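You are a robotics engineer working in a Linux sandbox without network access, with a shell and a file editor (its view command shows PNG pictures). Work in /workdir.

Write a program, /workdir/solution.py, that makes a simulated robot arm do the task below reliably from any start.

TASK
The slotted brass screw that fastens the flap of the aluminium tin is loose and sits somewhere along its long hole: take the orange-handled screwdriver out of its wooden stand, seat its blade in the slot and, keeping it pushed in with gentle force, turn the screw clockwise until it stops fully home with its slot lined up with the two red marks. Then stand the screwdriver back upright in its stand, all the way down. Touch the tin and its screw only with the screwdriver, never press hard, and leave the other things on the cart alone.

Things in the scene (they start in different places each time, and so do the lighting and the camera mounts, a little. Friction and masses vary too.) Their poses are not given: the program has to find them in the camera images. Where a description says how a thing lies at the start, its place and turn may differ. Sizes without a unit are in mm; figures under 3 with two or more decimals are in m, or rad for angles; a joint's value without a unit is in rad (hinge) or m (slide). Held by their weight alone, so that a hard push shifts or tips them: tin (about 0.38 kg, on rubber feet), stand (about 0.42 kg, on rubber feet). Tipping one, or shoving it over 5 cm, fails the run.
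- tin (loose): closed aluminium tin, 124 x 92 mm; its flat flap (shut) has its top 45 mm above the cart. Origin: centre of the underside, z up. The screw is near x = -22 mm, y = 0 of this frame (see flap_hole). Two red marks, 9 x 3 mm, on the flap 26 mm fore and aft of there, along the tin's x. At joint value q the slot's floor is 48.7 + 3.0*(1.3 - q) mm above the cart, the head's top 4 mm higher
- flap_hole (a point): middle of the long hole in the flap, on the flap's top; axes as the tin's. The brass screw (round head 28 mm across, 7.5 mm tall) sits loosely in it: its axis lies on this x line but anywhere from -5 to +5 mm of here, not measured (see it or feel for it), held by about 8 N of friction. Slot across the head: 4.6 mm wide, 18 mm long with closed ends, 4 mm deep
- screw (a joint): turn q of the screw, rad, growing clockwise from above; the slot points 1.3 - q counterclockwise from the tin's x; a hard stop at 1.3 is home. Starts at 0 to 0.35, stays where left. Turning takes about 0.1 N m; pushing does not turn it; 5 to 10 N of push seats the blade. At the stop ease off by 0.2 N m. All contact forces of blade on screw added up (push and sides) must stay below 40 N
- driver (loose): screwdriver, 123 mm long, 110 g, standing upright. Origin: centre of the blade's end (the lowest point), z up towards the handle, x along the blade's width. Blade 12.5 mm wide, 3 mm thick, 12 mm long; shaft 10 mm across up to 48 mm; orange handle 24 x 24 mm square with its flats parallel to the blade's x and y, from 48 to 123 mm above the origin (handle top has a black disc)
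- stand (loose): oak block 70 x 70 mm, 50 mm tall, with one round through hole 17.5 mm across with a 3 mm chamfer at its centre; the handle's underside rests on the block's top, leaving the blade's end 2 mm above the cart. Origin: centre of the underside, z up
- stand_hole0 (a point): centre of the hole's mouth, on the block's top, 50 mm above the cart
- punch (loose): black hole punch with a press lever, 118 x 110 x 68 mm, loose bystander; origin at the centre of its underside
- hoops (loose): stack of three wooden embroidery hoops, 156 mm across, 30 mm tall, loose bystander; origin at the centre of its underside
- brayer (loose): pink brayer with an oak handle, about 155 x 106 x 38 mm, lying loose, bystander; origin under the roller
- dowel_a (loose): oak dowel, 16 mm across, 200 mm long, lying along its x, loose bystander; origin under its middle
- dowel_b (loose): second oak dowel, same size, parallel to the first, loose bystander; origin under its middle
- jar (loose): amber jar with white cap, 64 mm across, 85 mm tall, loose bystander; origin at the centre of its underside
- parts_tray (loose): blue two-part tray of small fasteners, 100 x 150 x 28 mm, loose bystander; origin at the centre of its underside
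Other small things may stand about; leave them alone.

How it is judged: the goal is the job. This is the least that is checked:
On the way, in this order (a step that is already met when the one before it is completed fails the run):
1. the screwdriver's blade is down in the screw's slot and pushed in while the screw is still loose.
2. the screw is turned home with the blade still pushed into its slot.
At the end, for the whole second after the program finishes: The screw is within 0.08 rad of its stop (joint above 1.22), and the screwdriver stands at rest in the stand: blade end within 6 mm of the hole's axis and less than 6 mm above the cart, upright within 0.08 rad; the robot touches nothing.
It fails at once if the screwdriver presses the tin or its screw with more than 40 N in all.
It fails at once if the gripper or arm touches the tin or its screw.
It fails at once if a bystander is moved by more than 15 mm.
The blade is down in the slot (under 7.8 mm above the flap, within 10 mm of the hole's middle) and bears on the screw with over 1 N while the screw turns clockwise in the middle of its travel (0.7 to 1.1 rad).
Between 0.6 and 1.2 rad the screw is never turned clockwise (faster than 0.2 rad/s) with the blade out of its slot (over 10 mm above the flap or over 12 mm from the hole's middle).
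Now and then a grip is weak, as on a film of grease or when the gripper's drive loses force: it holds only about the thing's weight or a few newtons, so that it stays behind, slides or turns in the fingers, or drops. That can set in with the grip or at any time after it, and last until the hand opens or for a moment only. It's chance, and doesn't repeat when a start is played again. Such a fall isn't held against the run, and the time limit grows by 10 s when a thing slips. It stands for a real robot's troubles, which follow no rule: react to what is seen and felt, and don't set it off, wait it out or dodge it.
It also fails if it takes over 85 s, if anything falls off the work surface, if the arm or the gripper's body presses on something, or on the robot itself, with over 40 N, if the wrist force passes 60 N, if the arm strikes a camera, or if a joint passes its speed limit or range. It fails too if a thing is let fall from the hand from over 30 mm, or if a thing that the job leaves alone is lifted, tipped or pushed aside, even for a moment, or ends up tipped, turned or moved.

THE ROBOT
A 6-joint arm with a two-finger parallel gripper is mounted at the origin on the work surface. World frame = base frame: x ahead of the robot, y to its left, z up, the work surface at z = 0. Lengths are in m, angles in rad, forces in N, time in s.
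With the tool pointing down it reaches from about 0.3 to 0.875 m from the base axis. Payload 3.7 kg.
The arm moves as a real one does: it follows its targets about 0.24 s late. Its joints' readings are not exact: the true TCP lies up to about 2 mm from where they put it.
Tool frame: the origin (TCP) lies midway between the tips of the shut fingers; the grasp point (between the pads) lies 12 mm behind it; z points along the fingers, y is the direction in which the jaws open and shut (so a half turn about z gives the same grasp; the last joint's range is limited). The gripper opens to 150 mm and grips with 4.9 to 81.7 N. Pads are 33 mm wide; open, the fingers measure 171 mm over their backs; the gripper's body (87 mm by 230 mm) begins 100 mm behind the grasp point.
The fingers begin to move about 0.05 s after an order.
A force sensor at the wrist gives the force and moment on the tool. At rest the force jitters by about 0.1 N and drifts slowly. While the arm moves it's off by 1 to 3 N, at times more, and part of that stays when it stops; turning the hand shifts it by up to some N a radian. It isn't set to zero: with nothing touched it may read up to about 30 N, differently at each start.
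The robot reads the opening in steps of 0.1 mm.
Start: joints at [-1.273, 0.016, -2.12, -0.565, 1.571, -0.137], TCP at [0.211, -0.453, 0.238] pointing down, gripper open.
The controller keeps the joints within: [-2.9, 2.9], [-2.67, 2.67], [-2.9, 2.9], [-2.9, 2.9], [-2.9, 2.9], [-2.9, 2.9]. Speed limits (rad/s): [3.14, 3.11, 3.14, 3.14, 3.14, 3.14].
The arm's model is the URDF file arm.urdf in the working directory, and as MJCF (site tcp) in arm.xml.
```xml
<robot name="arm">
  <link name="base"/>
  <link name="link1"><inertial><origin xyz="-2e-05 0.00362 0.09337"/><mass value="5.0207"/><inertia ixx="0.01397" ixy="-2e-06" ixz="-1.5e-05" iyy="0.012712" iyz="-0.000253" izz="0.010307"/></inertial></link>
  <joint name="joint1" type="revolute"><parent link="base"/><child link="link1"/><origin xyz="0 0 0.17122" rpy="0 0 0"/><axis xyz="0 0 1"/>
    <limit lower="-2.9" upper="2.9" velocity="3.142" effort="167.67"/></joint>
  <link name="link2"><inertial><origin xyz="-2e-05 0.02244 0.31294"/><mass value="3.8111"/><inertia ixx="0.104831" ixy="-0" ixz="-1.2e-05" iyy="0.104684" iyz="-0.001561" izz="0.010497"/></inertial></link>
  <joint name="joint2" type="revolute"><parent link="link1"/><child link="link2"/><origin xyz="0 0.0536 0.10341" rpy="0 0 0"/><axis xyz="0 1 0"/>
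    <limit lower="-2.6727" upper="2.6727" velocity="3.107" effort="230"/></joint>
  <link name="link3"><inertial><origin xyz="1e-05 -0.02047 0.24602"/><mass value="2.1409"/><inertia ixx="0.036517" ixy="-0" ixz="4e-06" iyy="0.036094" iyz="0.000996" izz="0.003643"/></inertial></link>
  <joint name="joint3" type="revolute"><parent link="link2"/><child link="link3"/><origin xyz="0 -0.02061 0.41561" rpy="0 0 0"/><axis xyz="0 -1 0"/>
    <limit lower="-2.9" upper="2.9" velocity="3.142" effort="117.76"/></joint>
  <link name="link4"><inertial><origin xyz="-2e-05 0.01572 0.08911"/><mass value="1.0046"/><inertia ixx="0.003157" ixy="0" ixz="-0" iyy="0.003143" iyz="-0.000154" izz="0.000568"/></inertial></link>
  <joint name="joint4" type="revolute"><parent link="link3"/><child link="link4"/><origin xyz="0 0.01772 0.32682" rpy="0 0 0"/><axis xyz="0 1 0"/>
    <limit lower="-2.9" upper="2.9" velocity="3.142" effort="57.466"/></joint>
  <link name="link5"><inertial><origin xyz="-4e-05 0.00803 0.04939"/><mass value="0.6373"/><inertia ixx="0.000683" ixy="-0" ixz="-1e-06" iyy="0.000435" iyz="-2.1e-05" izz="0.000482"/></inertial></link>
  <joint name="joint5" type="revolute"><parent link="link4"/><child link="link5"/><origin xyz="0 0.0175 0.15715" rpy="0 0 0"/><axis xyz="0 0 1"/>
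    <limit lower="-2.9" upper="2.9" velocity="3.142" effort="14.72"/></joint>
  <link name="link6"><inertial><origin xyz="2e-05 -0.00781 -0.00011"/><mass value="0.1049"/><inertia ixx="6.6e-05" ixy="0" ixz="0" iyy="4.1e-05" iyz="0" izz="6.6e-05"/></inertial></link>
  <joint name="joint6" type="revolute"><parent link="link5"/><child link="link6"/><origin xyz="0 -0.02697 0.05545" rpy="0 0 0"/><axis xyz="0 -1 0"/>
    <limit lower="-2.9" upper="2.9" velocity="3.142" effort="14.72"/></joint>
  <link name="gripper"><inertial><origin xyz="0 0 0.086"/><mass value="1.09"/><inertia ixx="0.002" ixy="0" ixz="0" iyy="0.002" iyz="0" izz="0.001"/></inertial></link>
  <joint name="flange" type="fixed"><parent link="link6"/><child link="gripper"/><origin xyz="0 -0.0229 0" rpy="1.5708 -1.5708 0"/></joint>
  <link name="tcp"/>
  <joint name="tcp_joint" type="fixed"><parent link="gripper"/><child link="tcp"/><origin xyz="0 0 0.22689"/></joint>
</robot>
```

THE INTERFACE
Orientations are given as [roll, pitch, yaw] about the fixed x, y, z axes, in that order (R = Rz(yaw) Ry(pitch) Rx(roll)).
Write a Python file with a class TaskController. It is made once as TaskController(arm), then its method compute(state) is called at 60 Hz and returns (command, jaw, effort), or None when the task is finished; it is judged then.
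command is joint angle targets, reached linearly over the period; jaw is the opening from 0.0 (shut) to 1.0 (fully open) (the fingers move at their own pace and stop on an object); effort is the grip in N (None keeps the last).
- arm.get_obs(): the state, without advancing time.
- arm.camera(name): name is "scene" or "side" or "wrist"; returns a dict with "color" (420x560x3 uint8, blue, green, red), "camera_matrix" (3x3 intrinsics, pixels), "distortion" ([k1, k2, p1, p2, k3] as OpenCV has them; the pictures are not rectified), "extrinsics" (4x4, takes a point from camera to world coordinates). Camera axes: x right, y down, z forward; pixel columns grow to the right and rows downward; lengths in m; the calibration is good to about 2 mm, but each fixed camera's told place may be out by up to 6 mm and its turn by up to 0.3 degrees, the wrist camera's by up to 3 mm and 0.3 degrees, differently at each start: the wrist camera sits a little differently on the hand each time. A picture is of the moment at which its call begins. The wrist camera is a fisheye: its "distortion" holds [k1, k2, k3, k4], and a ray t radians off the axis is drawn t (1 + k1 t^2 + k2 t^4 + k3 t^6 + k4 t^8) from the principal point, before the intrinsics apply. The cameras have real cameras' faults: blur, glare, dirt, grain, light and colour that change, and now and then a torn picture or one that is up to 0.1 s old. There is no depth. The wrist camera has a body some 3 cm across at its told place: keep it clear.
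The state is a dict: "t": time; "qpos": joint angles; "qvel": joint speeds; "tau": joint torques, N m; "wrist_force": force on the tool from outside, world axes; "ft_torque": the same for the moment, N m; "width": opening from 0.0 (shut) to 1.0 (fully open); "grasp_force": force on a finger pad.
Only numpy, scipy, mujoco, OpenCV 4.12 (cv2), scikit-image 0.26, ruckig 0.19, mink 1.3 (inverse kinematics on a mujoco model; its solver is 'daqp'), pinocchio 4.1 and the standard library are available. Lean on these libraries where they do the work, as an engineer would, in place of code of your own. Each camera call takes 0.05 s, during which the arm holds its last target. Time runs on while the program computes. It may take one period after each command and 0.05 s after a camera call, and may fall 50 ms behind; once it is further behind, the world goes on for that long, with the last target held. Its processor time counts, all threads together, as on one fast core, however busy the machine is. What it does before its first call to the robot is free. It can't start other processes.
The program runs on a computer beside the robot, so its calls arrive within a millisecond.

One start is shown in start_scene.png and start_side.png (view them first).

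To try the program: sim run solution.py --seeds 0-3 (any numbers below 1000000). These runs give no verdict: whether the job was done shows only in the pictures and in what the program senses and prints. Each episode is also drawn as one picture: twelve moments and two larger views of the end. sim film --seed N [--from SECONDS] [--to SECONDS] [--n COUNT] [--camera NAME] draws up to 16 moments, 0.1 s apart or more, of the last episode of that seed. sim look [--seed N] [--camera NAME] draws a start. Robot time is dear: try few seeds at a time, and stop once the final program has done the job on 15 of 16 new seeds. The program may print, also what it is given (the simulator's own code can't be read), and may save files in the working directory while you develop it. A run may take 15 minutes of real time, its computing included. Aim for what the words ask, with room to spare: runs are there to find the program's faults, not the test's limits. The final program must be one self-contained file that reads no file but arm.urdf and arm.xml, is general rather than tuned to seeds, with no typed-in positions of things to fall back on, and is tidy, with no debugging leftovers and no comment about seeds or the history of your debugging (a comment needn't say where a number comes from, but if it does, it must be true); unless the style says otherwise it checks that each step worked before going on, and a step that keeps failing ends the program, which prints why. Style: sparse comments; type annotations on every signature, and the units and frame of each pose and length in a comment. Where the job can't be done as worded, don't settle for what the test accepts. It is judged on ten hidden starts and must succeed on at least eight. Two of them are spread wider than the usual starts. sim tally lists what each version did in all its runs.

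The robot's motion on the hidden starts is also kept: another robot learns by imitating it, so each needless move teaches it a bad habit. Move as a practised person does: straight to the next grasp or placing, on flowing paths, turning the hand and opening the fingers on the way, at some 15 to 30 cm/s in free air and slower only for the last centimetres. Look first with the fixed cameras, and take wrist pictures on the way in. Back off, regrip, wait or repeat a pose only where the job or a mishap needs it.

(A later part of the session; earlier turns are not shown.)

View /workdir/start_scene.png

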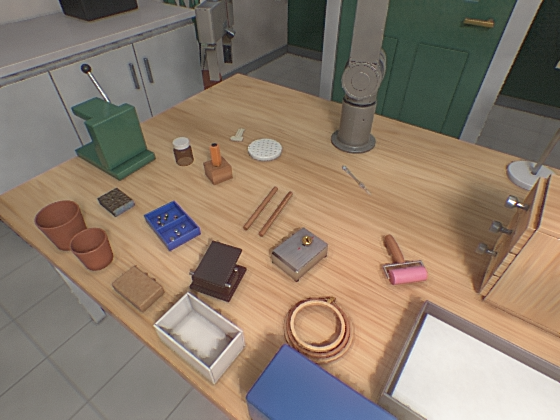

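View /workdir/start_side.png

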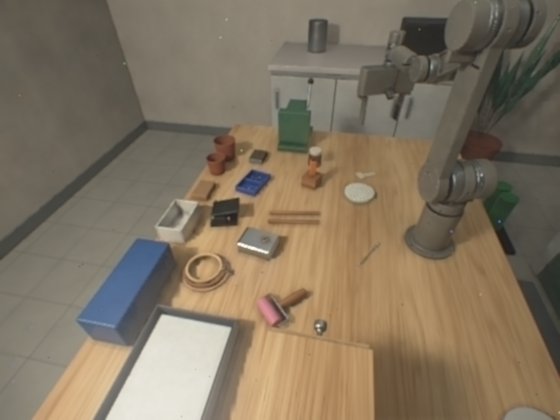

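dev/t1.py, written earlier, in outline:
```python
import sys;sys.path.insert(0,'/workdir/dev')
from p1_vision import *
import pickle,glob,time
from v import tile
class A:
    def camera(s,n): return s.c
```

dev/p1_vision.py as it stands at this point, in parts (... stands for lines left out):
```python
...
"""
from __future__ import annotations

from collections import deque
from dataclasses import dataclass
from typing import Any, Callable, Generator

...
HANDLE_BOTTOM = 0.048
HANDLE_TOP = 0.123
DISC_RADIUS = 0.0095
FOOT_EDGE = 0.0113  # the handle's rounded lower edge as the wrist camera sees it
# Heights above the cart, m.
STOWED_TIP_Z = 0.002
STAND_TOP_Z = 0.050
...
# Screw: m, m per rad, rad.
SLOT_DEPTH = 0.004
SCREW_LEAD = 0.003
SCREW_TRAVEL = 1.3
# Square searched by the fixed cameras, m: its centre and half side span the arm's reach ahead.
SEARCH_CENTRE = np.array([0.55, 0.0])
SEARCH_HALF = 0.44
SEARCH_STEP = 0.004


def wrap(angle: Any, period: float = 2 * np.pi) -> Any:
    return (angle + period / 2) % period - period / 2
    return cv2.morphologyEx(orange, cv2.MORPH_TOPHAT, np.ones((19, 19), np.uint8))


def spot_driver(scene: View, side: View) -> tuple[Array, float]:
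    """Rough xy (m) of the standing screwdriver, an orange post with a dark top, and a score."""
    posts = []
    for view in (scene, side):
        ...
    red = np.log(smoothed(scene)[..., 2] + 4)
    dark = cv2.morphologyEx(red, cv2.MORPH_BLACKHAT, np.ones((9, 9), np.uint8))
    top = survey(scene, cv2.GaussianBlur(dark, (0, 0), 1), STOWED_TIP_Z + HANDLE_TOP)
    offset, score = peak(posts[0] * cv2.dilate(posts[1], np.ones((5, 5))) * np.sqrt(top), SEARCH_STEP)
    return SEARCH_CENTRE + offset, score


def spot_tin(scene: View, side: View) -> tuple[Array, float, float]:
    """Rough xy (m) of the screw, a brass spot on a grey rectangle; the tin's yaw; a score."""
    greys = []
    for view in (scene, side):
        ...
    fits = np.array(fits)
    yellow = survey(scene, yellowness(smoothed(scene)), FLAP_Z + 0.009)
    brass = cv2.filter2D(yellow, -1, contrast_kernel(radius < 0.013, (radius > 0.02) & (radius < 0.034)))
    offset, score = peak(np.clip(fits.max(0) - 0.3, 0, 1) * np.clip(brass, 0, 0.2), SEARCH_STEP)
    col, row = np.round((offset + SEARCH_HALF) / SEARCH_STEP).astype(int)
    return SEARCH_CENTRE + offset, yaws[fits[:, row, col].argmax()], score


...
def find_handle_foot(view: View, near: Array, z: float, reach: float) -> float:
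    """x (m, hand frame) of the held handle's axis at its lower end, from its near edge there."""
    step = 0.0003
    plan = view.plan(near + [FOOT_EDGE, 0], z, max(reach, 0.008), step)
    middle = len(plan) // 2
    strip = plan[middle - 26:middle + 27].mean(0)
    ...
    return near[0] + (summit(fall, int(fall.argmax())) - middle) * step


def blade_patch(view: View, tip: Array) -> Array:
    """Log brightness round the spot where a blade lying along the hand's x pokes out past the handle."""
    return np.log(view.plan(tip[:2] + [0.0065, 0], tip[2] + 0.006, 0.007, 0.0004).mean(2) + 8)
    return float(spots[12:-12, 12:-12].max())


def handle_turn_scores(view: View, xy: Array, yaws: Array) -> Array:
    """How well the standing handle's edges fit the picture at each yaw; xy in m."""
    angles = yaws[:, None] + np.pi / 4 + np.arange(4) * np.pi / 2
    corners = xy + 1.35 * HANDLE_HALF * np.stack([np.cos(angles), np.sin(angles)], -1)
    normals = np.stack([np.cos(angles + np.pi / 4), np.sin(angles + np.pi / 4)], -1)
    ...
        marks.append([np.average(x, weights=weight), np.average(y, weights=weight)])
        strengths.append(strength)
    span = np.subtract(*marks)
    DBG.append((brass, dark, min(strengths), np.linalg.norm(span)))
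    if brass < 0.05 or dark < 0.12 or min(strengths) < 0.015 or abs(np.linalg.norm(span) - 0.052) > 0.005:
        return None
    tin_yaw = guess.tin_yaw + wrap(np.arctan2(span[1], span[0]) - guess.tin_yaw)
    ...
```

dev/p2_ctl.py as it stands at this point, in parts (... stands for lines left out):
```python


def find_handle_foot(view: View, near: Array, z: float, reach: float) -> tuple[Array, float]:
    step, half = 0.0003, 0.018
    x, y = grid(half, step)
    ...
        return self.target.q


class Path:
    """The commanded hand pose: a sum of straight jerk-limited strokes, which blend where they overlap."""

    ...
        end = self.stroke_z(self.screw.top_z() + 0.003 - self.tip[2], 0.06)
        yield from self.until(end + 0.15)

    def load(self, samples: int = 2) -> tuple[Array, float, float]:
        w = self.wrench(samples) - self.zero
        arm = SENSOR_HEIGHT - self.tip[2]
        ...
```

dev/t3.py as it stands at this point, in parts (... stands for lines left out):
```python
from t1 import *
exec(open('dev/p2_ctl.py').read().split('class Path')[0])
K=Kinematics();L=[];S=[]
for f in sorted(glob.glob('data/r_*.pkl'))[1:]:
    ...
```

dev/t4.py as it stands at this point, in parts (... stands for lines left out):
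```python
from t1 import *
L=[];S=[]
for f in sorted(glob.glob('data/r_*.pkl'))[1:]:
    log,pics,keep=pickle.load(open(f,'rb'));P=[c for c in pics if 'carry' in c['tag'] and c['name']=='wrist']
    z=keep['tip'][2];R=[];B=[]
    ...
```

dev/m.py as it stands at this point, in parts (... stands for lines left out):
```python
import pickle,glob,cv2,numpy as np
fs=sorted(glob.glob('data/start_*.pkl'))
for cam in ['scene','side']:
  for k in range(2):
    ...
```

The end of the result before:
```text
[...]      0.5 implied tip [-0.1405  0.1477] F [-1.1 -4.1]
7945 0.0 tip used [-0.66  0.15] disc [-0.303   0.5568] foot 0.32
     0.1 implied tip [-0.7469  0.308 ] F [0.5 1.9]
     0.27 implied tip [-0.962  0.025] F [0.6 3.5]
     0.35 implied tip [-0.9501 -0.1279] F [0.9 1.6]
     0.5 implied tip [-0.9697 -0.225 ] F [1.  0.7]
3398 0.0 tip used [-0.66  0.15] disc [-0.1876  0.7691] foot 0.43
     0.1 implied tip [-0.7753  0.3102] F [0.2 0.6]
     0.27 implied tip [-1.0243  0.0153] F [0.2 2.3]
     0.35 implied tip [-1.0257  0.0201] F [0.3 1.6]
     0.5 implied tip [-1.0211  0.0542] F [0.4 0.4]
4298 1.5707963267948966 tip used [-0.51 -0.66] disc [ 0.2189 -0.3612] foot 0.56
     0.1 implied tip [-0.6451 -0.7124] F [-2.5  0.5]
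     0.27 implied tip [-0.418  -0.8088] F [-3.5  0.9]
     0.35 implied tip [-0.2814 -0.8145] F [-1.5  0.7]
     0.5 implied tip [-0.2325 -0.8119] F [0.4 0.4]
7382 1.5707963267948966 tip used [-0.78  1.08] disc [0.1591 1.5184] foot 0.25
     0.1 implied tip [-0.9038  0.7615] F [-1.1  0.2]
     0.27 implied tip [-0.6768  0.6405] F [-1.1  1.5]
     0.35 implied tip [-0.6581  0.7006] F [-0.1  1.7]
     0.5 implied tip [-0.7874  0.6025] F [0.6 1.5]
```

```bash
cd /workdir; python3 - <<'E'
s=open('dev/p1_vision.py').read()
s=s.replace("from collections import deque\n","from collections import Counter, deque\n")
s=s.replace("    DBG.append((brass, dark, min(strengths), np.linalg.norm(span)))\n","").replace("DBG=[]\n","")
s=s.replace("FOOT_EDGE = 0.0113  # the handle's rounded lower edge as the wrist camera sees it\n","")
s=s.replace("near + [FOOT_EDGE, 0]","near + [HANDLE_HALF, 0]")
s=s.replace("SCREW_TRAVEL = 1.3\n","START_TO_GO = 1.12  # middle of the range of turns left at the start\n")
s=s.replace("SEARCH_STEP = 0.004\n","SEARCH_STEP = 0.004\nHANDLE_YAWS = np.radians(np.arange(-45, 45, 3))  # the square handle repeats every quarter turn\n")
s=s.replace("xy: Array, yaws: Array) -> Array:","xy: Array) -> Array:").replace("at each yaw; xy in m","at each of HANDLE_YAWS; xy in m").replace("angles = yaws[:, None]","angles = HANDLE_YAWS[:, None]")
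s=s.replace("abs(np.linalg.norm(span) - 0.052) > 0.005","abs(np.linalg.norm(span) - 0.052) > 0.0025")
a=s.index("def blade_patch");b=s.index("def handle_turn_scores")
s=s[:a]+'''def blade_glints(view: View, tip: Array) -> Array:
    """Map of small bright spots where a blade lying along the hand's x shows past the handle.

    The view and `tip` (m) are in the hand frame."""
    plan = view.plan(tip[:2] + [0.0045, 0.0008], tip[2] + 0.006, 0.006, 0.0004)
    bright = cv2.GaussianBlur(np.log(plan.mean(2) + 8), (0, 0), 1.5)
    middle = bright[11:-11, 11:-11]
    return np.minimum(middle - (bright[5:-17, 11:-11] + bright[17:-5, 11:-11]) / 2,
                      middle - (bright[11:-11, 5:-17] + bright[11:-11, 17:-5]) / 2)


@dataclass
class Grip:
    """How the screwdriver sits in the fingers."""

    tip: Array  # m, the blade's end in the hand frame
    tilt: float = 0.0  # rad, the shaft's pitch in the hand frame

    def along(self, distance: float) -> Array:
        """Point (m, hand frame) on the axis `distance` m from the blade's end."""
        return self.tip + distance * np.array([np.sin(self.tilt), 0, np.cos(self.tilt)])


def gauge_grip(view: View, y: float) -> Grip | None:
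    """Find a screwdriver that has shifted between the pads; the view and y (m) are in the hand frame."""
    heights = np.arange(-0.005, 0.086, 0.005)
    fits = [find_disc(view, np.array([0, y]), z, 0.018) for z in heights]
    scores = np.array([contrast - 0.1 * ((xy[1] - y) / 0.001) ** 2 for xy, contrast in fits])
    if scores.max() < 0.4:
        return None
    z = float(np.interp(summit(scores, int(scores.argmax())), np.arange(len(heights)), heights))
    top, _ = find_disc(view, fits[scores.argmax()][0], z, 0.003)
    length = HANDLE_TOP - HANDLE_BOTTOM
    tilt = float(np.arcsin((top[0] - find_handle_foot(view, top, z - length, 0.02)) / length))
    return Grip(Grip(np.array([top[0], y, z]), tilt).along(-HANDLE_TOP), tilt)


'''+s[b:]
s+='''

def spot_fallen(before: list[View], after: list[View]) -> Array:
    """Rough [x, y, z, heading, elevation] (m, rad) of the handle's middle: a new orange bar."""
    novel = [np.clip(orange_bars(new) - orange_bars(old), 0, None) for old, new in zip(before, after)]
    x, y = grid(0.04, SEARCH_STEP)
    best, found = -np.inf, np.zeros(5)
    for z in (HANDLE_HALF, 0.03, FLAP_Z + HANDLE_HALF, 0.09, 0.135):
        layers = [survey(view, layer, z) for view, layer in zip(after, novel)]
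        orange = np.sqrt(layers[0] * cv2.dilate(layers[1], np.ones((3, 3)))) + layers[0] / 2
        for yaw in np.arange(0, np.pi, np.pi / 12):
            bar = ((abs(x * np.cos(yaw) + y * np.sin(yaw)) < 0.036)
                   & (abs(y * np.cos(yaw) - x * np.sin(yaw)) < 0.010))
            offset, score = peak(cv2.filter2D(orange, -1, np.float32(bar / bar.sum())), SEARCH_STEP)
            if score > best:
                best, found = score, np.array([*(SEARCH_CENTRE + offset), z, yaw, 0])
    return found


def fit_fallen(views: list[View], rough: Array) -> tuple[Array, Array] | None:
    """Fit the handle's outline to close pictures; returns the blade's end (m) and the unit axis."""
    half = (HANDLE_TOP - HANDLE_BOTTOM) / 2
    box = np.array([[a, b, c] for a in (-half, half) for b in (-0.0115, 0.0115) for c in (-0.0115, 0.0115)])

    def axes(fit: Array) -> Array:
        return Rotation.from_euler("yz", [-fit[4], fit[3]]).as_matrix()

    patches = []
    for view in views:
        pixels = view.project(rough[:3]) + np.dstack(grid(84, 3))
        orange = orangeness(view.sample(pixels))
        low, high = np.percentile(orange, [60, 98.5])
        patches.append((pixels.reshape(-1, 2), np.clip((orange - low) / (high - low) * 2 - 0.7, 0, 1).ravel()))

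    def misfit(fit: Array, blur: float) -> Array:
        errors = []
        for view, (pixels, orange) in zip(views, patches):
            corners = view.project(fit[:3] + box @ axes(fit).T)
            hull = corners[cv2.convexHull(np.float32(corners), returnPoints=False)[:, 0]]
            normals = (np.roll(hull, -1, 0) - hull)[:, ::-1] * [-1, 1]
            normals /= np.linalg.norm(normals, axis=1, keepdims=True)
            errors.append(soft((pixels @ normals.T - (hull * normals).sum(1)).min(1), blur) - orange)
        return np.concatenate(errors)

    fit = rough
    for blur in (20.0, 5.0):
        fit = least_squares(misfit, fit, args=(blur,), x_scale=[1, 1, 1, 20, 20], max_nfev=12).x
    if (misfit(fit, 5.0) > 0.6).sum() > 0.3 * sum((orange > 0.5).sum() for _, orange in patches):
        return None
    axis, sideways = axes(fit).T[:2]

    def shaft_contrast(sign: float) -> float:
        line = fit[:3] - sign * np.outer(half + np.linspace(0.012, 0.04, 12), axis)
        rows = np.array([line - 0.009 * sideways, line, line + 0.009 * sideways])
        colours = np.log(np.array([view.sample(view.project(rows)) for view in views]) + 8).mean((0, 2))
        colours -= 0.6 * colours.mean(1, keepdims=True)
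        return float((colours[1] - colours[0]) @ (colours[1] - colours[2]))

    axis = axis * max((1, -1), key=shaft_contrast)
    lowest = fit[2] - half * abs(axis[2])
    middle = fit[:3] + [0, 0, max(HANDLE_HALF - lowest, 0)]
    return middle - (HANDLE_BOTTOM + half) * axis, axis
'''
open('dev/p1_vision.py','w').write(s)
E
cat > dev/p2_ctl.py <<'E'


def hand_matrix(pose: Array) -> Array:
    """4x4 (m) of the hand frame: origin at the TCP, x towards the wrist camera, z up the fingers."""
    matrix = np.eye(4)
    matrix[:3, :3] = Rotation.from_euler("yz", [pose[4], pose[3]]).as_matrix()
    matrix[:3, 3] = pose[:3]
    return matrix


class Kinematics:
    TOOL_IN_HAND = np.diag([1.0, -1, -1, 1])

    def __init__(self) -> None:
        model = mujoco.MjModel.from_xml_path("arm.xml")
        self.target, self.measured = mink.Configuration(model), mink.Configuration(model)
        self.task = mink.FrameTask("tcp", "site", position_cost=1.0, orientation_cost=1.0)

    def pose(self, joints: Array) -> Array:
        self.measured.update(joints)
        tool = self.measured.get_transform_frame_to_world("tcp", "site").as_matrix()
        _, pitch, yaw = Rotation.from_matrix((tool @ self.TOOL_IN_HAND)[:3, :3]).as_euler("xyz")
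        return np.array([*tool[:3, 3], yaw, pitch])

    def joints(self, pose: Array) -> Array:
        self.task.set_target(mink.SE3.from_matrix(hand_matrix(pose) @ self.TOOL_IN_HAND))
        for _ in range(2):
            velocity = mink.solve_ik(self.target, [self.task], 1.0, "daqp", 1e-6)
            self.target.integrate_inplace(velocity, 1.0)
        return self.target.q


class Path:
    """The commanded hand pose: a sum of straight, jerk-limited strokes that blend where they overlap."""

    def __init__(self, pose: Array) -> None:
        self.goal = pose.copy()
        self.strokes: list[tuple[float, ruckig.Trajectory, Array]] = []

    def add(self, change: Array, start: float, speed: float) -> float:
        """Add a stroke of at most `speed` m/s that begins at time `start`; returns its end time."""
        length = max(np.linalg.norm(change[:3]), 1e-5)
        angle = max(np.linalg.norm(change[3:]), 1e-4)
        request = ruckig.InputParameter(1)
        request.current_position, request.target_position = [0.0], [1.0]
        request.max_velocity = [min(speed / length, 1.5 / angle)]
        request.max_acceleration = [min(0.7 / length, 3.5 / angle)]
        request.max_jerk = [min(3.0 / length, 15.0 / angle)]
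        profile = ruckig.Trajectory(1)
        ruckig.Ruckig(1).calculate(request, profile)
        self.strokes.append((start, profile, change))
        self.goal = self.goal + change
        return start + profile.duration

    def at(self, t: float) -> Array:
        self.strokes = [stroke for stroke in self.strokes if t < stroke[0] + stroke[1].duration]
        return self.goal - sum((1 - profile.at_time(max(t - start, 0))[0][0]) * change
                               for start, profile, change in self.strokes)

    def hold(self, pose: Array) -> None:
        self.goal, self.strokes = pose.copy(), []


class WristSensor:
    """Wrist force and moment, less an offset that is learnt in free air as a function of hand yaw."""

    HEIGHT = 0.227  # m, above the TCP in the hand frame

    def __init__(self) -> None:
        self.recent: deque[tuple[Array, Array]] = deque(maxlen=30)
        self.normal, self.moments = np.diag([1e-3, 0.3, 0.3, 1e-3]), np.zeros((4, 6))
        self.offset, self.zero = np.zeros((4, 6)), np.zeros(6)
        self.hand = np.eye(3)

    def update(self, state: dict[str, Any], pose: Array, holding: bool, free: bool) -> None:
        self.hand = hand_matrix(pose)[:3, :3]
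        wrench = np.r_[state["wrist_force"] @ self.hand, state["ft_torque"] @ self.hand]
        basis = np.array([1, *heading(pose[3]), holding])
        self.recent.append((basis, wrench))
        if free and abs(pose[4]) < 0.05:
            self.normal += np.outer(basis, basis)
            self.moments += np.outer(basis, wrench)

    def mean(self, samples: int) -> Array:
        return np.mean([wrench - basis @ self.offset for basis, wrench in list(self.recent)[-samples:]], 0)

    def tare(self) -> None:
        self.offset = np.linalg.solve(self.normal, self.moments)
        self.zero = self.mean(15)

    def force(self, point: Array) -> Array:
        """World force on `point` (m, hand frame); its level part is taken from the steadier moments."""
        force, moment = (self.mean(2) - self.zero).reshape(2, 3) @ self.hand.T
        lever = self.hand @ (point - [0, 0, self.HEIGHT])
        level = (lever[:2] * force[2] + [moment[1], -moment[0]]) / lever[2]
        return np.array([*level, force[2]])

    def twist(self, samples: int) -> float:
        return float(self.mean(samples)[5] - self.zero[5])

    def jolt(self) -> float:
        """How far the force has just moved from its level over the last half second."""
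        return float(np.linalg.norm((self.mean(2) - self.mean(30))[:3]))


class Failure(Exception):
    """The job cannot go on."""


class Slipped(Exception):
    """The screwdriver has moved in the fingers, or has struck something."""


class Dropped(Exception):
    """The fingers are empty."""


JAW_SPAN = 0.150  # m
GRIP_FORCE = 70.0  # N
PUSH = 7.0  # N, blade on screw
TOUCH = 2.2  # N, counts as contact
FREE_SPEED = 0.28  # m/s
GRASP_Z = 0.070  # m, TCP height on the standing handle
HOVER_Z = 0.160  # m, TCP height that clears the standing handle
CARRY_Z = 0.105  # m, height of the blade's end in transit
SIGHT_GAP = 0.035  # m, of the blade's end above its target at the last look
TWIST = 0.26  # rad, by which the blade leads the slot while it turns the screw
WRIST_RANGE = 2.1  # rad of hand yaw either side of the arm's heading: keeps the camera off the arm
MAX_TRIES = 6


class TaskController:
    """Runs the job as a chain of steps; each is a routine that returns the next step."""

    def __init__(self, arm: Any) -> None:
        self.kinematics = Kinematics()
        self.cameras = Cameras(arm)
        self.sensor = WristSensor()
        self.arm = arm
        self.state = arm.get_obs()
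        self.history: deque[dict[str, Any]] = deque(maxlen=7)
        self.dt = 0.0
        self.kinematics.target.update(self.state["qpos"])
        self.pose = self.kinematics.pose(self.state["qpos"])  # hand pose, measured
        self.path = Path(self.pose)
        self.opening = JAW_SPAN  # m
        self.grip: Grip | None = None
        self.grip_marks: list[Array] = []  # m, hand frame: the disc's x and y, the handle foot's x
        self.glints: list[Array] = []
        self.blade_yaw = 0.0  # rad, the blade's width in the hand frame
        self.blade_known = False
        self.missed_slots = 0
        self.screw_home = False

        self.first_views = [self.cameras.take(name) for name in ("scene", "side")]
        self.mount = np.linalg.inv(hand_matrix(self.pose)) @ self.cameras.take("wrist").pose
        self.hole, self.handle_scores = self.spot_stand(*self.first_views)  # xy in m; fit per yaw
        self.handle_yaw = wrap(HANDLE_YAWS[self.handle_scores.argmax()], np.pi / 2)
        self.screw = self.spot_screw(*self.first_views)
        self.routine = self.job()

    def compute(self, state: dict[str, Any]) -> tuple[Array, float, float] | None:
        self.dt = min(state["t"] - self.state["t"], 0.05)
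        self.state = state
        self.history.append(state)
        self.pose = self.kinematics.pose(state["qpos"])
        self.sensor.update(state, self.pose, self.grip is not None, self.tip()[2] > 0.075)
        try:
            next(self.routine)
        except StopIteration:
            return None
        except Failure as failure:
            print(f"Stopped: {failure}.")
            return None
        return self.kinematics.joints(self.path.at(self.now())), self.opening / JAW_SPAN, GRIP_FORCE

    def job(self) -> Steps:
        tries: Counter[str] = Counter()
        step: Callable[[], Steps] | None = self.reach
        while step is not None:
            tries[step.__name__] += 1
            if tries[step.__name__] > MAX_TRIES:
                raise Failure(f"the step '{step.__name__}' keeps failing")
            try:
                step = yield from step()
            except (Slipped, Dropped) as mishap:
                print(f"{self.now():.1f} s, {step.__name__}: {mishap}")
                self.path.hold(self.path.at(self.now()))
                step = self.recover if isinstance(mishap, Slipped) and self.grip else self.search
        print(f"{self.now():.1f} s: the screw is home and the screwdriver is back in its stand.")

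    # Sensing

    def now(self) -> float:
        return self.state["t"]

    def width(self) -> float:
        """Jaw opening, m."""
        return self.state["width"] * JAW_SPAN

    def weak(self) -> bool:
        return self.state["grasp_force"] < 0.8 * GRIP_FORCE

    def tip(self, pose: Array | None = None) -> Array:
        """The blade's end (m), or the TCP of an empty hand, at the given or the measured hand pose."""
        hand = hand_matrix(self.pose if pose is None else pose)
        return hand[:3, 3] + (hand[:3, :3] @ self.grip.tip if self.grip else 0)

    def load(self) -> Array:
        return self.sensor.force(self.grip.tip if self.grip else np.zeros(3))

    def screw_torque(self) -> float:
        """Resistance to a clockwise turn: the mean of the wrist sensor and the last joint's motor."""
        first, *rest = self.history
        motor, rate = np.mean([[state["tau"][5], state["qvel"][5]] for state in rest], 0)
        acceleration = (rest[-1]["qvel"][5] - first["qvel"][5]) / (rest[-1]["t"] - first["t"])
        inertia, dry_friction, viscous_friction = 0.133, 0.17, 0.1
        motor -= inertia * acceleration + dry_friction + viscous_friction * rate
        return (motor + self.sensor.twist(len(rest))) / 2

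    def look(self, name: str) -> View:
        view = self.cameras.take(name)
        self.state = self.arm.get_obs()
        return view

    def in_hand(self, view: View) -> View:
        return View(view.image, view.intrinsics, self.mount)

    def spot_stand(self, scene: View, side: View) -> tuple[Array, Array]:
        xy, _ = find_disc(scene, spot_driver(scene, side), STOWED_TIP_Z + HANDLE_TOP, 0.008)
        return xy, handle_turn_scores(scene, xy)

    def spot_screw(self, scene: View, side: View) -> Screw:
        xy, tin_yaw = spot_tin(scene, side)
        return Screw(xy, tin_yaw + START_TO_GO, tin_yaw)

    def unhidden(self, view: View, points: list[Array], z: float, radius: float) -> bool:
        """Whether the hand and screwdriver leave discs of `radius` round `points` (xy at z, m) in sight."""
        if abs(self.grip.tilt) > 0.5:
            return True
        rim = [[*(xy + radius * heading(yaw)), z, 1] for xy in points for yaw in np.arange(8) * np.pi / 4]
        camera = self.mount[:3, 3]
        rays = (rim @ (self.mount @ np.linalg.inv(view.pose)).T)[:, :3] - camera
        foot = self.grip.along(HANDLE_BOTTOM)
        fingers, handle = (camera + rays * (level - camera[2]) / rays[:, 2:] for level in (0, foot[2]))
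        return not np.any((fingers[:, 0] < -0.045)
                          | (fingers[:, 0] < 0.018) & (abs(fingers[:, 1]) < 0.028)
                          | (handle[:, 0] < foot[0] + 0.016) & (abs(handle[:, 1]) < 0.014))

    def sight_screw(self, view: View) -> Screw | None:
        marks = [self.screw.xy + sign * 0.026 * heading(self.screw.tin_yaw) for sign in (1, -1)]
        if (self.unhidden(view, marks, FLAP_Z, 0.008)
                and self.unhidden(view, [self.screw.xy], self.screw.top_z(), 0.013)):
            return find_screw(view, self.screw, 0.018)
        return None

    def grip_unchanged(self, view: View) -> bool:
        """Check the handle's place in the fingers, and refine the grip while it stays put."""
        if abs(self.grip.tilt) > 0.5:
            return True
        view, top, foot = self.in_hand(view), self.grip.along(HANDLE_TOP), self.grip.along(HANDLE_BOTTOM)
        disc, contrast = find_disc(view, top[:2], top[2], 0.006)
        moved = np.linalg.norm(disc - self.grip_marks[0][:2]) if self.grip_marks else 0.0
        if contrast < 0.25 or moved > 0.001:
            return False
        self.grip_marks.append(np.array([*disc, find_handle_foot(view, foot[:2], foot[2], 0.006)]))
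        if self.grip.tilt == 0:
            disc_x, disc_y, foot_x = np.median(self.grip_marks, 0)
            self.grip.tip[:2] = (disc_x + foot_x) / 2, disc_y
        return True

    def regauge(self) -> Steps:
        for _ in range(3):
            grip = gauge_grip(self.in_hand(self.look("wrist")), self.grip.tip[1])
            yield from self.tick()
            if grip:
                self.grip, self.grip_marks = grip, []
                return
        raise Dropped("the handle is not to be seen in the fingers")

    def watch(self) -> Steps:
        """Fly on briefly, then return a wrist picture that shows the grip unchanged."""
        yield from self.wait(0.08)
        for _ in range(2):
            view = self.look("wrist")
            if self.grip_unchanged(view):
                return view
            yield from self.tick()
        raise Slipped("the screwdriver has shifted in the fingers")

    # Moving

    def tick(self) -> Steps:
        yield
        if self.grip and self.width() < 0.015:
            raise Dropped("the screwdriver has left the fingers")
        if self.sensor.jolt() > 15:
            self.path.hold(self.pose + [0, 0, 0.002, 0, 0])
            for _ in range(30):
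                yield
            raise Slipped("an unexpected knock")

    def until(self, t: float) -> Steps:
        while self.now() < t:
            yield from self.tick()

    def wait(self, duration: float) -> Steps:
        yield from self.until(self.now() + duration)

    def move_hand(self, pose: Array, speed: float = FREE_SPEED, start: float = 0.0) -> float:
        return self.path.add(pose - self.path.goal, max(start, self.now()), speed)

    def move_over(self, xy: Array, yaw: float) -> float:
        """Bring the upright screwdriver (or the empty hand) over xy (m) at the same height."""
        pose = np.array([0, 0, 0, yaw, -self.grip.tilt if self.grip else 0])
        pose[:3] = [*xy, self.tip(self.path.goal)[2]] - self.tip(pose)
        return self.move_hand(pose)

    def move_to_height(self, z: float, speed: float, start: float = 0.0) -> float:
        """Raise or lower the blade's end (or the empty hand) to z (m) at `speed` m/s."""
        return self.move_hand(self.path.goal + [0, 0, z - self.tip(self.path.goal)[2], 0, 0], speed, start)

    def choose_yaw(self, yaw: float, period: float, xy: Array, sweep: float = 0.0) -> float:
        """The nearest equivalent hand yaw over xy (m) that leaves room for a clockwise `sweep`."""
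        options = yaw + period * np.arange(-4, 5)
        strain = abs(options - sweep / 2 - np.arctan2(xy[1], xy[0])) + sweep / 2
        cost = 100 * np.clip(strain - WRIST_RANGE, 0, None) + abs(options - self.pose[3])
        return float(options[cost.argmin()])

    def comply(self, push: float) -> None:
        """Keep pushing down with `push` N while giving way to side forces."""
        force = self.load()
        side = force[:2] - np.clip(force[:2], -0.5, 0.5)
        velocity = np.r_[0.0003 * side, 0.00025 * (force[2] - push)]
        self.path.goal[:3] += np.clip(velocity, -0.004, 0.004) * self.dt

    def press(self, lowest: float, speed: float, push: float) -> Steps:
        """Lower the tip at `speed` m/s until it bears about `push` N, but not below `lowest` (m).

        Returns whether it bears, and the tip's height (m) when contact was felt, if it was."""
        contact, touching, bearing = None, 0.0, 0.0
        while bearing < 0.1:
            if self.tip()[2] < lowest or touching > 2.5:
                return False, contact
            force = self.load()[2]
            if force < (TOUCH if contact is None else TOUCH / 2):
                contact, bearing = None, 0.0
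                self.path.goal[2] -= speed * self.dt
            else:
                if contact is None:
                    contact = self.tip()[2]
                    self.path.hold(np.r_[self.path.goal[:2], self.pose[2] - 0.00006 * push, self.path.goal[3:]])
                self.comply(push)
                touching += self.dt
                bearing += self.dt * (force > 0.65 * push)
            yield from self.tick()
        return True, contact

    def open_jaws(self, opening: float) -> Steps:
        """Open to `opening` (m)."""
        self.opening, deadline = opening, self.now() + 1.0
        while self.width() < opening - 0.004 and self.now() < deadline:
            yield

    def close_jaws(self) -> Steps:
        self.opening, deadline = 0.0, self.now() + 0.7
        while self.weak() and self.now() < deadline:
            yield
        for _ in range(6):
            yield

    def regrip_on_screw(self, tip_z: float) -> Steps:
        """Renew a weak grip while the screw bears the blade's end at height `tip_z` (m)."""
        print(f"{self.now():.1f} s: the grip is weak, taking hold afresh")
        self.path.hold(self.pose)
        yield from self.open_jaws(0.038)
        yield from self.close_jaws()
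        self.grip.tip[2] += tip_z - self.tip()[2]
        self.grip_marks = []

    def lift(self, z: float) -> Steps:
        """Rise to carrying height, going on once the blade's end is seen to have passed z (m)."""
        self.move_to_height(CARRY_Z, 0.15)
        while self.tip()[2] < z:
            yield from self.watch()
            if self.weak():
                raise Slipped("the grip has lost its force")

    # The job

    def reach(self) -> Steps:
        """Bring the open fingers round the handle, refining its place and turn on the way in."""
        self.grip, self.opening = None, 0.06
        top_z, yaw = STOWED_TIP_Z + HANDLE_TOP, self.handle_yaw
        if np.linalg.norm(self.pose[:2] - self.hole) > 0.012:
            arrival = self.move_hand(np.array([*self.hole, HOVER_Z, yaw, 0]))
            yield from self.until(arrival - 0.3)
        else:
            yield from self.open_jaws(self.opening)
        landing = self.move_to_height(GRASP_Z, 0.1, self.now() + 0.15)
        sightings, misses = [], 0
        while self.pose[2] > 0.11 or len(sightings) < 2:
            if np.linalg.norm(self.pose[:2] - self.hole) < 0.05:
                view = self.look("wrist")
                xy, contrast = find_disc(view, self.hole, top_z, 0.018)
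                if contrast > 0.4:
                    sightings.append(xy)
                    self.hole = np.median(sightings[-3:], 0)
                    self.handle_scores += 0.5 * handle_turn_scores(view, xy)
                    yaw += wrap(HANDLE_YAWS[self.handle_scores.argmax()] - yaw, np.pi / 2)
                    landing = max(landing, self.move_over(self.hole, yaw))
                elif (misses := misses + 1) > 2 and not sightings or misses > 8:
                    raise Dropped("the screwdriver is not where it was expected")
            yield from self.wait(0.08)
        yield from self.until(landing + 0.2)
        return self.grasp

    def grasp(self) -> Steps:
        yield from self.close_jaws()
        self.handle_yaw = self.pose[3]
        self.handle_scores = 0.1 * np.cos(4 * (HANDLE_YAWS - self.handle_yaw))
        self.grip, self.grip_marks = Grip(np.array([0, 0, STOWED_TIP_Z - self.pose[2]])), []
        if abs(self.width() - 2 * HANDLE_HALF) > 0.001:
            print(f"{self.now():.1f} s: the fingers have not closed on the handle's flats")
            self.handle_scores[:] = 0
            return self.reach
        if self.weak() or not self.grip_unchanged(self.look("wrist")):
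            print(f"{self.now():.1f} s: the grip is not sound")
            return self.reach
        self.move_over(self.hole, self.path.goal[3])
        yield from self.lift(0.018)
        return self.carry

    def aim(self, standoff: float) -> float:
        """Steer the blade in line with the slot, `standoff` m short of it as the camera sees it."""
        yaw = self.choose_yaw(self.screw.slot_yaw - self.blade_yaw, np.pi, self.screw.xy,
                              self.screw.to_go() + TWIST)
        return self.move_over(self.screw.xy - standoff * heading(yaw), yaw)

    def judge_blade(self, view: View) -> None:
        """The square handle hides which way the blade lies; its edge glints if it faces the camera."""
        if self.blade_known or self.tip()[2] < STAND_TOP_Z + 0.01:
            return
        self.glints.append(blade_glints(self.in_hand(view), self.grip.tip))
        glint = np.median(self.glints, 0).max()
        if len(self.glints) >= (3 if glint > 2 * GLINT or glint < GLINT / 3 else 6):
            self.blade_yaw, self.blade_known = (0.0 if glint > GLINT else np.pi / 2), True

    def carry(self) -> Steps:
        """Fly to just above the slot, measuring it on the way in."""
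        standoff = 0.022
        arrival = self.aim(standoff)
        self.move_to_height(self.screw.top_z() + SIGHT_GAP, 0.05, arrival - 0.6)
        sightings, landing = [], np.inf
        while self.now() < landing - 0.1:
            view = yield from self.watch()
            self.judge_blade(view)
            off = abs(self.pose - self.path.goal)
            if off[:2].max() < 0.035 and off[3] < 0.2 and (seen := self.sight_screw(view)):
                sightings.append([*seen.xy, seen.slot_yaw, seen.tin_yaw])
                x, y, slot_yaw, tin_yaw = np.median(sightings[-5:], 0)
                self.screw = Screw(np.array([x, y]), slot_yaw, tin_yaw)
            if self.blade_known and self.aim(standoff) > self.now() + 0.7 and standoff:
                arrival, sightings = max(arrival, self.path.strokes[-1][0] + self.path.strokes[-1][1].duration), []
            if standoff and len(sightings) >= 3 and self.blade_known:
                if self.screw.to_go() < 0.05:
                    self.screw_home = True
                    return self.stow
                standoff = 0.0
                self.aim(standoff)
                landing = self.move_to_height(self.screw.top_z() + 0.003, 0.06)
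            elif standoff and self.now() > arrival + 1.5:
                print(f"{self.now():.1f} s: the screw is not where it was expected")
                self.screw = self.spot_screw(self.look("scene"), self.look("side"))
                yield from self.until(self.move_to_height(CARRY_Z, 0.15))
                return self.carry
        yield from self.until(landing + 0.1)
        return self.seat

    def seat(self) -> Steps:
        top = self.screw.top_z()
        floor = top - SLOT_DEPTH
        self.sensor.tare()
        bearing, contact = yield from self.press(floor - 0.003, 0.006, PUSH)
        if not bearing or self.weak():
            yield from self.regrip_on_screw(floor if contact is None else contact)
            bearing, _ = yield from self.press(floor - 0.003, 0.004, PUSH)
        if bearing and self.tip()[2] > top - SLOT_DEPTH / 2:
            bearing = yield from self.feel_for_slot(top)
        return self.turn if bearing else self.back_off

    def feel_for_slot(self, top: float) -> Steps:
        """Slide the blade lightly to and fro over the head (its top at `top` m) until it drops in."""
        print(f"{self.now():.1f} s: the blade is on the head, feeling for the slot")
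        across, offset = heading(self.screw.slot_yaw + np.pi / 2), 0.0
        for end in (0.002, -0.0035, 0.0035):
            while abs(end - offset) > 0.0002:
                shift = np.sign(end - offset) * 0.004 * self.dt
                offset += shift
                push = self.load()[2]
                self.path.goal[:3] += [*(shift * across), 0.0005 * (push - 4.0) * self.dt]
                if self.tip()[2] < top - 0.0012 and push < 3 or abs(self.load()[:2] @ across) > 7:
                    self.path.goal[:2] = self.pose[:2]
                    bearing, _ = yield from self.press(top - SLOT_DEPTH - 0.003, 0.004, PUSH)
                    return bearing and self.tip()[2] < top - SLOT_DEPTH / 2
                yield from self.tick()
        return False

    def back_off(self) -> Steps:
        """The blade did not engage: try it a quarter turn round, or else with a fresh grip."""
        print(f"{self.now():.1f} s: the blade has not engaged the slot")
        self.missed_slots += 1
        self.blade_yaw = np.pi / 2 - self.blade_yaw
        self.path.hold(self.pose)
        yield from self.lift(self.screw.top_z() + 0.008)
        return self.carry if self.missed_slots % 2 else self.stow

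    def turn(self) -> Steps:
        """Turn with a steady push, slow down where the marks put the stop, and feel for it."""
        stop = self.pose[3] - self.screw.to_go() - TWIST
        start, floor = self.pose[3], self.tip()[2]
        taken_up = start - TWIST - 0.08  # hand yaw by which the blade must be driving the screw
        running: deque[float] = deque([0.1] * 5, maxlen=40)
        rate, regrips = 0.0, 0
        while True:
            ahead = self.path.goal[3] - stop
            rate = min(rate + 2.0 * self.dt, np.clip(3.0 * ahead, 0.2, 0.75))
            self.path.goal[3] -= rate * self.dt
            if ahead > 0 and self.path.goal[3] < start - TWIST / 2:
                self.path.goal[2] -= SCREW_LEAD * rate * self.dt
            self.comply(PUSH)
            yield from self.tick()
            left, torque = self.pose[3] - stop, self.screw_torque()
            turned = np.clip(start - TWIST - self.pose[3], 0, self.screw.to_go())
            if self.pose[3] < taken_up and left > 0.06:
                running.append(torque)
            felt_stop = abs(left) < 0.12 and left < 0.04 and torque > np.median(running) + 0.04
            if felt_stop or left < -0.12 or torque > 0.18 and rate > 0.19:
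                break
            if np.median(running) < 0.035:
                return self.back_off
            floor_now = floor - SCREW_LEAD * turned
            if (self.weak() or self.tip()[2] < floor_now - 0.002) and regrips < 2:
                yield from self.regrip_on_screw(floor_now)
                rate, regrips, taken_up = 0.0, regrips + 1, min(taken_up, self.pose[3] - 0.15)
        self.screw_home = felt_stop
        self.screw.slot_yaw -= turned
        self.path.goal[3] = self.pose[3]
        yield from self.until(self.move_hand(self.path.goal + [0, 0, 0.0004, 0.17, 0]) - 0.05)
        if self.weak():
            yield from self.wait(0.3)
            yield from self.regrip_on_screw(floor - SCREW_LEAD * turned)
        return self.withdraw

    def withdraw(self) -> Steps:
        yield from self.lift(self.screw.top_z() + 0.002)
        return self.stow if self.screw_home else self.carry

    def stow(self) -> Steps:
        """Fly to just above the stand's hole, checking the screw as it leaves and sighting the hole."""
        tilted = abs(self.grip.tilt) > 0.5
        yaw = self.path.goal[3] if tilted else self.choose_yaw(self.path.goal[3], 2 * np.pi, self.hole)
        standoff = 0.0 if tilted else 0.012
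        arrival = self.move_over(self.hole - standoff * heading(yaw), yaw)
        self.move_to_height(STAND_TOP_Z + SIGHT_GAP, 0.06, arrival - 0.55)
        sightings, turns_left, landing = [], [], np.inf
        while self.now() < landing - 0.15:
            try:
                view = yield from self.watch()
            except Slipped:
                if self.now() > arrival - 0.55:
                    raise
                height = self.tip(self.path.goal)[2]
                yield from self.regauge()
                self.move_to_height(height, 0.2)
                self.move_over(self.hole - standoff * heading(yaw), yaw)
                continue
            if self.screw_home and np.linalg.norm(self.tip()[:2] - self.screw.xy) < 0.09:
                if seen := self.sight_screw(view):
                    turns_left.append(seen.to_go())
                    self.screw_home = len(turns_left) < 2 or min(turns_left) < 0.08
            if (np.linalg.norm(self.tip()[:2] - self.hole) < 0.04
                    and self.unhidden(view, [self.hole], STAND_TOP_Z, 0.009)):
                xy, contrast = find_hole(view, self.hole, 0.014)
                if contrast > 0.15:
                    sightings.append(xy)
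                    self.hole = np.median(sightings[-3:], 0)
                    self.move_over(self.hole - standoff * heading(yaw), yaw)
            if landing == np.inf and self.now() > arrival + (0 if len(sightings) >= 2 else 0.8):
                standoff = 0.0
                self.move_over(self.hole, yaw)
                landing = self.move_to_height(STAND_TOP_Z + self.height_doubt(), 0.07)
        yield from self.until(landing + 0.05)
        return self.insert

    def height_doubt(self) -> float:
        """Margin (m) for the blade end's height, which is less sure once the screwdriver has shifted."""
        return 0.003 if self.grip.tilt == 0 else 0.008

    def insert(self) -> Steps:
        """Feel the blade into the hole, lower the handle on to the stand and let go."""
        doubt = self.height_doubt()
        if self.tip()[2] > STAND_TOP_Z - doubt:
            self.sensor.tare()
            for _ in range(8):
                blocked, _ = yield from self.press(STAND_TOP_Z - doubt - 0.001, 0.014, 4.0)
                if not blocked:
                    break
            else:
                print(f"{self.now():.1f} s: the blade has missed the hole")
                yield from self.until(self.move_to_height(STAND_TOP_Z + SIGHT_GAP, 0.1))
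                return self.stow
        if self.tip(self.path.goal)[2] > STOWED_TIP_Z + doubt:
            landing = self.move_to_height(STOWED_TIP_Z + doubt, 0.08)
            yield from self.watch()
            yield from self.until(landing + 0.1)
        yield from self.press(STOWED_TIP_Z - doubt, 0.01, 3.0)
        self.path.hold(self.pose)
        tilted, self.grip = abs(self.grip.tilt) > 0.1, None
        self.handle_yaw = self.choose_yaw(self.pose[3], np.pi / 2 if tilted else 2 * np.pi, self.hole)
        self.handle_scores = 0.1 * np.cos(4 * (HANDLE_YAWS - self.handle_yaw))
        self.opening = 0.06
        yield from self.wait(0.2)
        return self.leave if self.screw_home or tilted else self.reach

    def leave(self) -> Steps:
        """Draw the fingers off the handle and see that it stands in the hole."""
        end = self.move_hand(self.path.goal + [*hand_matrix(self.pose)[:3, 2] * 0.08, 0, 0], 0.2)
        if abs(self.pose[4]) > 0.1:
            self.move_to_height(HOVER_Z + 0.01, 0.2, end - 0.3)
            yield from self.until(end)
            end = self.move_over(self.hole, self.handle_yaw)
        yield from self.until(end + 0.05)
        for _ in range(3):
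            xy, contrast = find_disc(self.look("wrist"), self.hole, STOWED_TIP_Z + HANDLE_TOP, 0.012)
            if contrast > 0.4 and np.linalg.norm(xy - self.hole) < 0.009:
                return None if self.screw_home else self.reach
            yield from self.wait(0.15)
        raise Dropped("the screwdriver is not standing in the hole")

    # Mishaps

    def recover(self) -> Steps:
        """Find how the screwdriver now sits, then set it down to take hold of it afresh."""
        yield from self.wait(0.25)
        if abs(self.grip.tilt) < 0.5:
            yield from self.regauge()
        tip, top = self.tip(), self.screw.top_z()
        if np.linalg.norm(tip[:2] - self.hole) < 0.008 and tip[2] < STAND_TOP_Z - 0.008:
            self.sensor.tare()
            return self.insert
        if np.linalg.norm(tip[:2] - self.screw.xy) < 0.008 and tip[2] < top + 0.003:
            yield from self.regrip_on_screw(tip[2])
            yield from self.lift(top + 0.008)
        elif np.linalg.norm(tip[:2] - self.hole) < 0.008 and tip[2] > STAND_TOP_Z + 0.008:
            self.move_to_height(STAND_TOP_Z + SIGHT_GAP, 0.1)
        else:
            end = self.move_to_height(CARRY_Z, 0.2)
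            while self.tip(self.path.at(self.now()))[2] < CARRY_Z - 0.02 and self.now() < end:
                yield from self.tick()
        return self.stow

    def search(self) -> Steps:
        """The hand is empty: see whether the screwdriver is standing or has fallen."""
        self.grip, self.opening = None, 0.06
        yield from self.until(self.move_to_height(max(self.pose[2], HOVER_Z), 0.2) + 0.3)
        if np.linalg.norm(self.pose[:2] - self.hole) < 0.05:
            if find_disc(self.look("wrist"), self.hole, STOWED_TIP_Z + HANDLE_TOP, 0.012)[1] > 0.5:
                return self.leave if self.screw_home else self.reach
        yield from self.until(self.move_to_height(0.22, 0.2) + 0.3)
        views = [self.look("scene"), self.look("side")]
        xy, scores = self.spot_stand(*views)
        if np.linalg.norm(xy - self.hole) < 0.02 and not self.screw_home:
            self.hole, self.handle_scores = xy, scores
            return self.reach
        self.fallen = spot_fallen(self.first_views, views)
        return self.retrieve

    def retrieve(self) -> Steps:
        """Pick the fallen screwdriver up with a leaning hand, and swing it upright."""
        middle = self.fallen[:3]
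        yaw = self.choose_yaw(self.fallen[3], np.pi, middle)
        views = []
        sides = np.array([-1, 1]) * np.sign((middle[:2] - self.pose[:2]) @ heading(yaw + np.pi / 2) or 1)
        for side in sides:
            xy = middle[:2] - 0.06 * heading(yaw) + side * 0.05 * heading(yaw + np.pi / 2)
            self.opening = JAW_SPAN
            yield from self.until(self.move_hand(np.array([*xy, middle[2] + 0.14, yaw, 0])) + 0.45)
            views.append(self.look("wrist"))
        if not (found := fit_fallen(views, self.fallen)):
            return self.search
        tip, axis = found
        yaw = self.choose_yaw(np.arctan2(axis[1], axis[0]), np.pi, middle)
        slant = np.arctan2(axis[:2] @ heading(yaw), axis[2])  # the shaft's pitch
        tilt = float(np.clip(slant, -np.pi / 3, np.pi / 3))
        pose = np.array([*(tip + 0.088 * axis + [0, 0, 0.002]), yaw, slant - tilt])
        if self.near_tin(pose):
            raise Failure("the screwdriver has fallen too near the tin to be picked up without touching it")
        above = np.r_[hand_matrix(pose)[:3, 2] * 0.07, 0, 0]
        self.opening = 0.042
        end = self.move_hand(pose + above)
        end = self.move_hand(pose + above / 5, 0.08, end - 0.15)
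        yield from self.until(end + 0.1)
        self.sensor.tare()
        end = self.move_hand(pose, 0.02)
        while self.now() < end + 0.2 and self.load()[2] < 4:
            yield from self.tick()
        self.path.hold(self.pose + [0, 0, 0.0005, 0, 0])
        yield from self.close_jaws()
        if self.weak() or not 0.022 < self.width() < 0.035:
            yield from self.open_jaws(0.042)
            return self.search
        held = np.linalg.inv(hand_matrix(self.pose)) @ [*tip, 1]
        self.grip = Grip(held[:3] * [1, 0, 1], tilt)
        self.blade_known, self.glints = False, []

        # The wrist leans sideways, towards the middle of the cart, where nothing tall stands.
        lean = np.arctan2(self.hole[1], self.hole[0]) - np.copysign(np.pi / 2, self.hole[1])
        yaw = self.choose_yaw(lean + np.pi * (tilt > 0), 2 * np.pi, self.hole)
        end = self.move_hand(np.r_[self.path.goal[:2], 0.2, self.path.goal[3:]], 0.15)
        end = self.move_hand(np.array([*self.hole, 0.2, yaw, 0]), FREE_SPEED, end - 0.5)
        end = self.move_hand(self.path.goal - [0, 0, 0, 0, tilt], FREE_SPEED, end - 0.4)
        yield from self.until(end - 0.3)
        return self.stow

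    def near_tin(self, pose: Array) -> bool:
        """Whether slightly open fingers at this hand pose would touch the tin or its screw."""
        corners = np.array([[x, y, 0, 1] for x in (-0.017, 0, 0.017) for y in (-0.032, -0.02, 0.02, 0.032)])
        points = (corners @ hand_matrix(pose).T)[:, :3]
        local = (points - [*self.screw.xy, 0]) @ turn_z(self.screw.tin_yaw)
        on_tin = (abs(local[:, 0] - 0.022) < 0.067) & (abs(local[:, 1]) < 0.048) & (local[:, 2] < FLAP_Z + 0.002)
        on_screw = (np.hypot(local[:, 0], local[:, 1]) < 0.02) & (local[:, 2] < self.screw.top_z() + 0.002)
        return bool(np.any(on_tin | on_screw))
E
python3 - <<'E'
s=open('/workdir/dev/p1_vision.py').read()
s=s.replace('''def spot_driver(scene: View, side: View) -> tuple[Array, float]:
    """Rough xy (m) of the standing screwdriver, an orange post with a dark top, and a score."""''','''def spot_driver(scene: View, side: View) -> Array:
    """Rough xy (m) of the standing screwdriver: an orange post with a dark top."""''')
s=s.replace('''    offset, score = peak(posts[0] * cv2.dilate(posts[1], np.ones((5, 5))) * np.sqrt(top), SEARCH_STEP)
    return SEARCH_CENTRE + offset, score''','''    score = posts[0] * cv2.dilate(posts[1], np.ones((5, 5))) * np.sqrt(top)
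    return SEARCH_CENTRE + peak(score, SEARCH_STEP)[0]''')
s=s.replace("-> tuple[Array, float, float]:","-> tuple[Array, float]:").replace("grey rectangle; the tin's yaw; a score.","grey rectangle, and the tin's yaw.").replace("offset, score = peak(np.clip(fits","offset, _ = peak(np.clip(fits").replace("col].argmax()], score","col].argmax()]")
open('/workdir/dev/p1_vision.py','w').write(s)
s=open('/workdir/dev/p2_ctl.py').read().replace("MAX_TRIES = 6","GLINT = 0.06  # log brightness\nMAX_TRIES = 6")
open('/workdir/dev/p2_ctl.py','w').write(s)
E
cat > dev/t6.py <<'E'
from t1 import *
import p1_vision as pv
exec(open('dev/p2_ctl.py').read().split('class Path')[0]);K=Kinematics()
for f in sorted(glob.glob('data/r_*.pkl'))[1:]:
    log,pics,keep=pickle.load(open(f,'rb'));P=[c for c in pics if 'carry' in c['tag'] and c['name']=='wrist']
    z=keep['tip'][2];B=[]
    for c in P:
        v=V(c);v.pose=keep['mount'];d,k=find_disc(v,np.zeros(2),z+.123,.008)
        if K.pose(c['q'])[2]+z>.06:B.append(blade_glints(v,np.r_[d,z]))
    t=time.time();g=gauge_grip(v,d[1]);t=time.time()-t
    print(f[-8:-4],np.array([np.median(B[:n],0).max() for n in (1,2,3,4,6,99)]).round(3),'gauge',(g.tip*1e3).round(1),round(g.tilt,3),round(t,3))
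    for c in [c for c in pics if 'pick' in c['tag']][-3:-1]:
        v=V(c);v.pose=keep['mount'];zz=.002-K.pose(c['q'])[2];d,k=find_disc(v,np.zeros(2),zz+.123,.008);g=gauge_grip(v,d[1]);print('       true %.1f'%(zz*1e3),g and (g.tip*1e3).round(1),g and round(g.tilt,3))
# margins of coarse detectors
op=pv.peak;M=[]
def pk(s,st):
    r=op(s,st);s=np.float32(s).copy();i,j=np.unravel_index(s.argmax(),s.shape);cv2.circle(s,(int(j),int(i)),15,0,-1);M.append(s.max()/r[1]);return r
pv.peak=pk
for f in sorted(glob.glob('data/start_*.pkl')):
    D=pickle.load(open(f,'rb'));sc,si=V(D['scene'][0],'scene'),V(D['side'][0],'side');pv.spot_driver(sc,si);pv.spot_tin(sc,si)
print(np.array(M).reshape(-1,2).T.round(2))
E
python3 dev/t6.py
```

```text
8462 [0.308 0.236 0.19  0.144 0.173 0.17 ] gauge [ -0.3  -1.3 -67.9] 0.004 0.019
       true -123.4 [   0.3   -0.  -124.7] 0.002
       true -108.5 [  -1.2    0.  -108.8] 0.011
4298 [ 0.048 -0.003  0.003  0.006  0.008 -0.006] gauge [ -0.3  -0.4 -67.3] 0.008 0.015
       true -121.8 [   0.1   -0.6 -122.9] -0.007
       true -108.5 [  -0.5   -0.6 -108.7] 0.0
4534 [0.29  0.229 0.207 0.186 0.14  0.182] gauge [ -0.4  -1.  -69. ] -0.001 0.014
       true -121.7 [  -0.6   -0.9 -121.7] 0.004
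       true -108.4 [  -1.3   -0.1 -109.1] 0.006
0557 [0.36  0.299 0.243 0.14  0.079 0.107] gauge [ -0.9  -0.6 -70.6] -0.001 0.015
       true -123.1 [  -1.     0.7 -128. ] 0.003
       true -108.5 [  -1.9    0.7 -112.6] 0.007
3874 [0.277 0.203 0.142 0.046 0.108 0.277] gauge [ -0.6  -1.5 -70.9] -0.006 0.015
       true -127.6 [  -0.2    1.1 -128. ] -0.0
       true -114.4 [  -0.8    0.8 -117.2] -0.002
7945 [0.178 0.185 0.178 0.161 0.127 0.091] gauge [ -0.3   0.7 -67.7] 0.004 0.016
       true -129.0 [  -0.2    0.4 -128. ] 0.007
       true -115.8 [   0.1    0.2 -117.3] -0.005
3398 [0.243 0.221 0.2   0.217 0.217 0.163] gauge [ -0.2   0.8 -67.6] 0.003 0.016
       true -123.1 [  -0.4    0.7 -123.9] -0.003
       true -108.4 [  -0.8    0.6 -110.1] -0.002
1317 [0.031 0.014 0.009 0.004 0.007 0.016] gauge [  0.3  -1.4 -68.1] -0.006 0.014
       true -123.2 [   1.     0.4 -124. ] -0.01
       true -109.9 [   0.9    0.2 -110.2] -0.008
7382 [ 0.059  0.01  -0.003  0.022 -0.005  0.004] gauge [ -1.1   1.5 -70.5] 0.004 0.015
       true -130.5 [  -0.4    0.5 -128. ] 0.008
       true -115.9 [  -1.8    0.2 -118.8] 0.004
[[0.15 0.28 0.09 0.26 0.2  0.19 0.16 0.21 0.16 0.23 0.2  0.1  0.21 0.2  0.07 0.38 0.14 0.05 0.13 0.24 0.17 0.37 0.16 0.18]
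 [0.62 0.27 0.66 0.3  0.25 0.36 0.6  0.2  0.31 0.26 0.32 0.5  0.46 0.44 0.36 0.33 0.34 0.49 0.4  0.32 0.43 0.53 0.37 0.34]]
```

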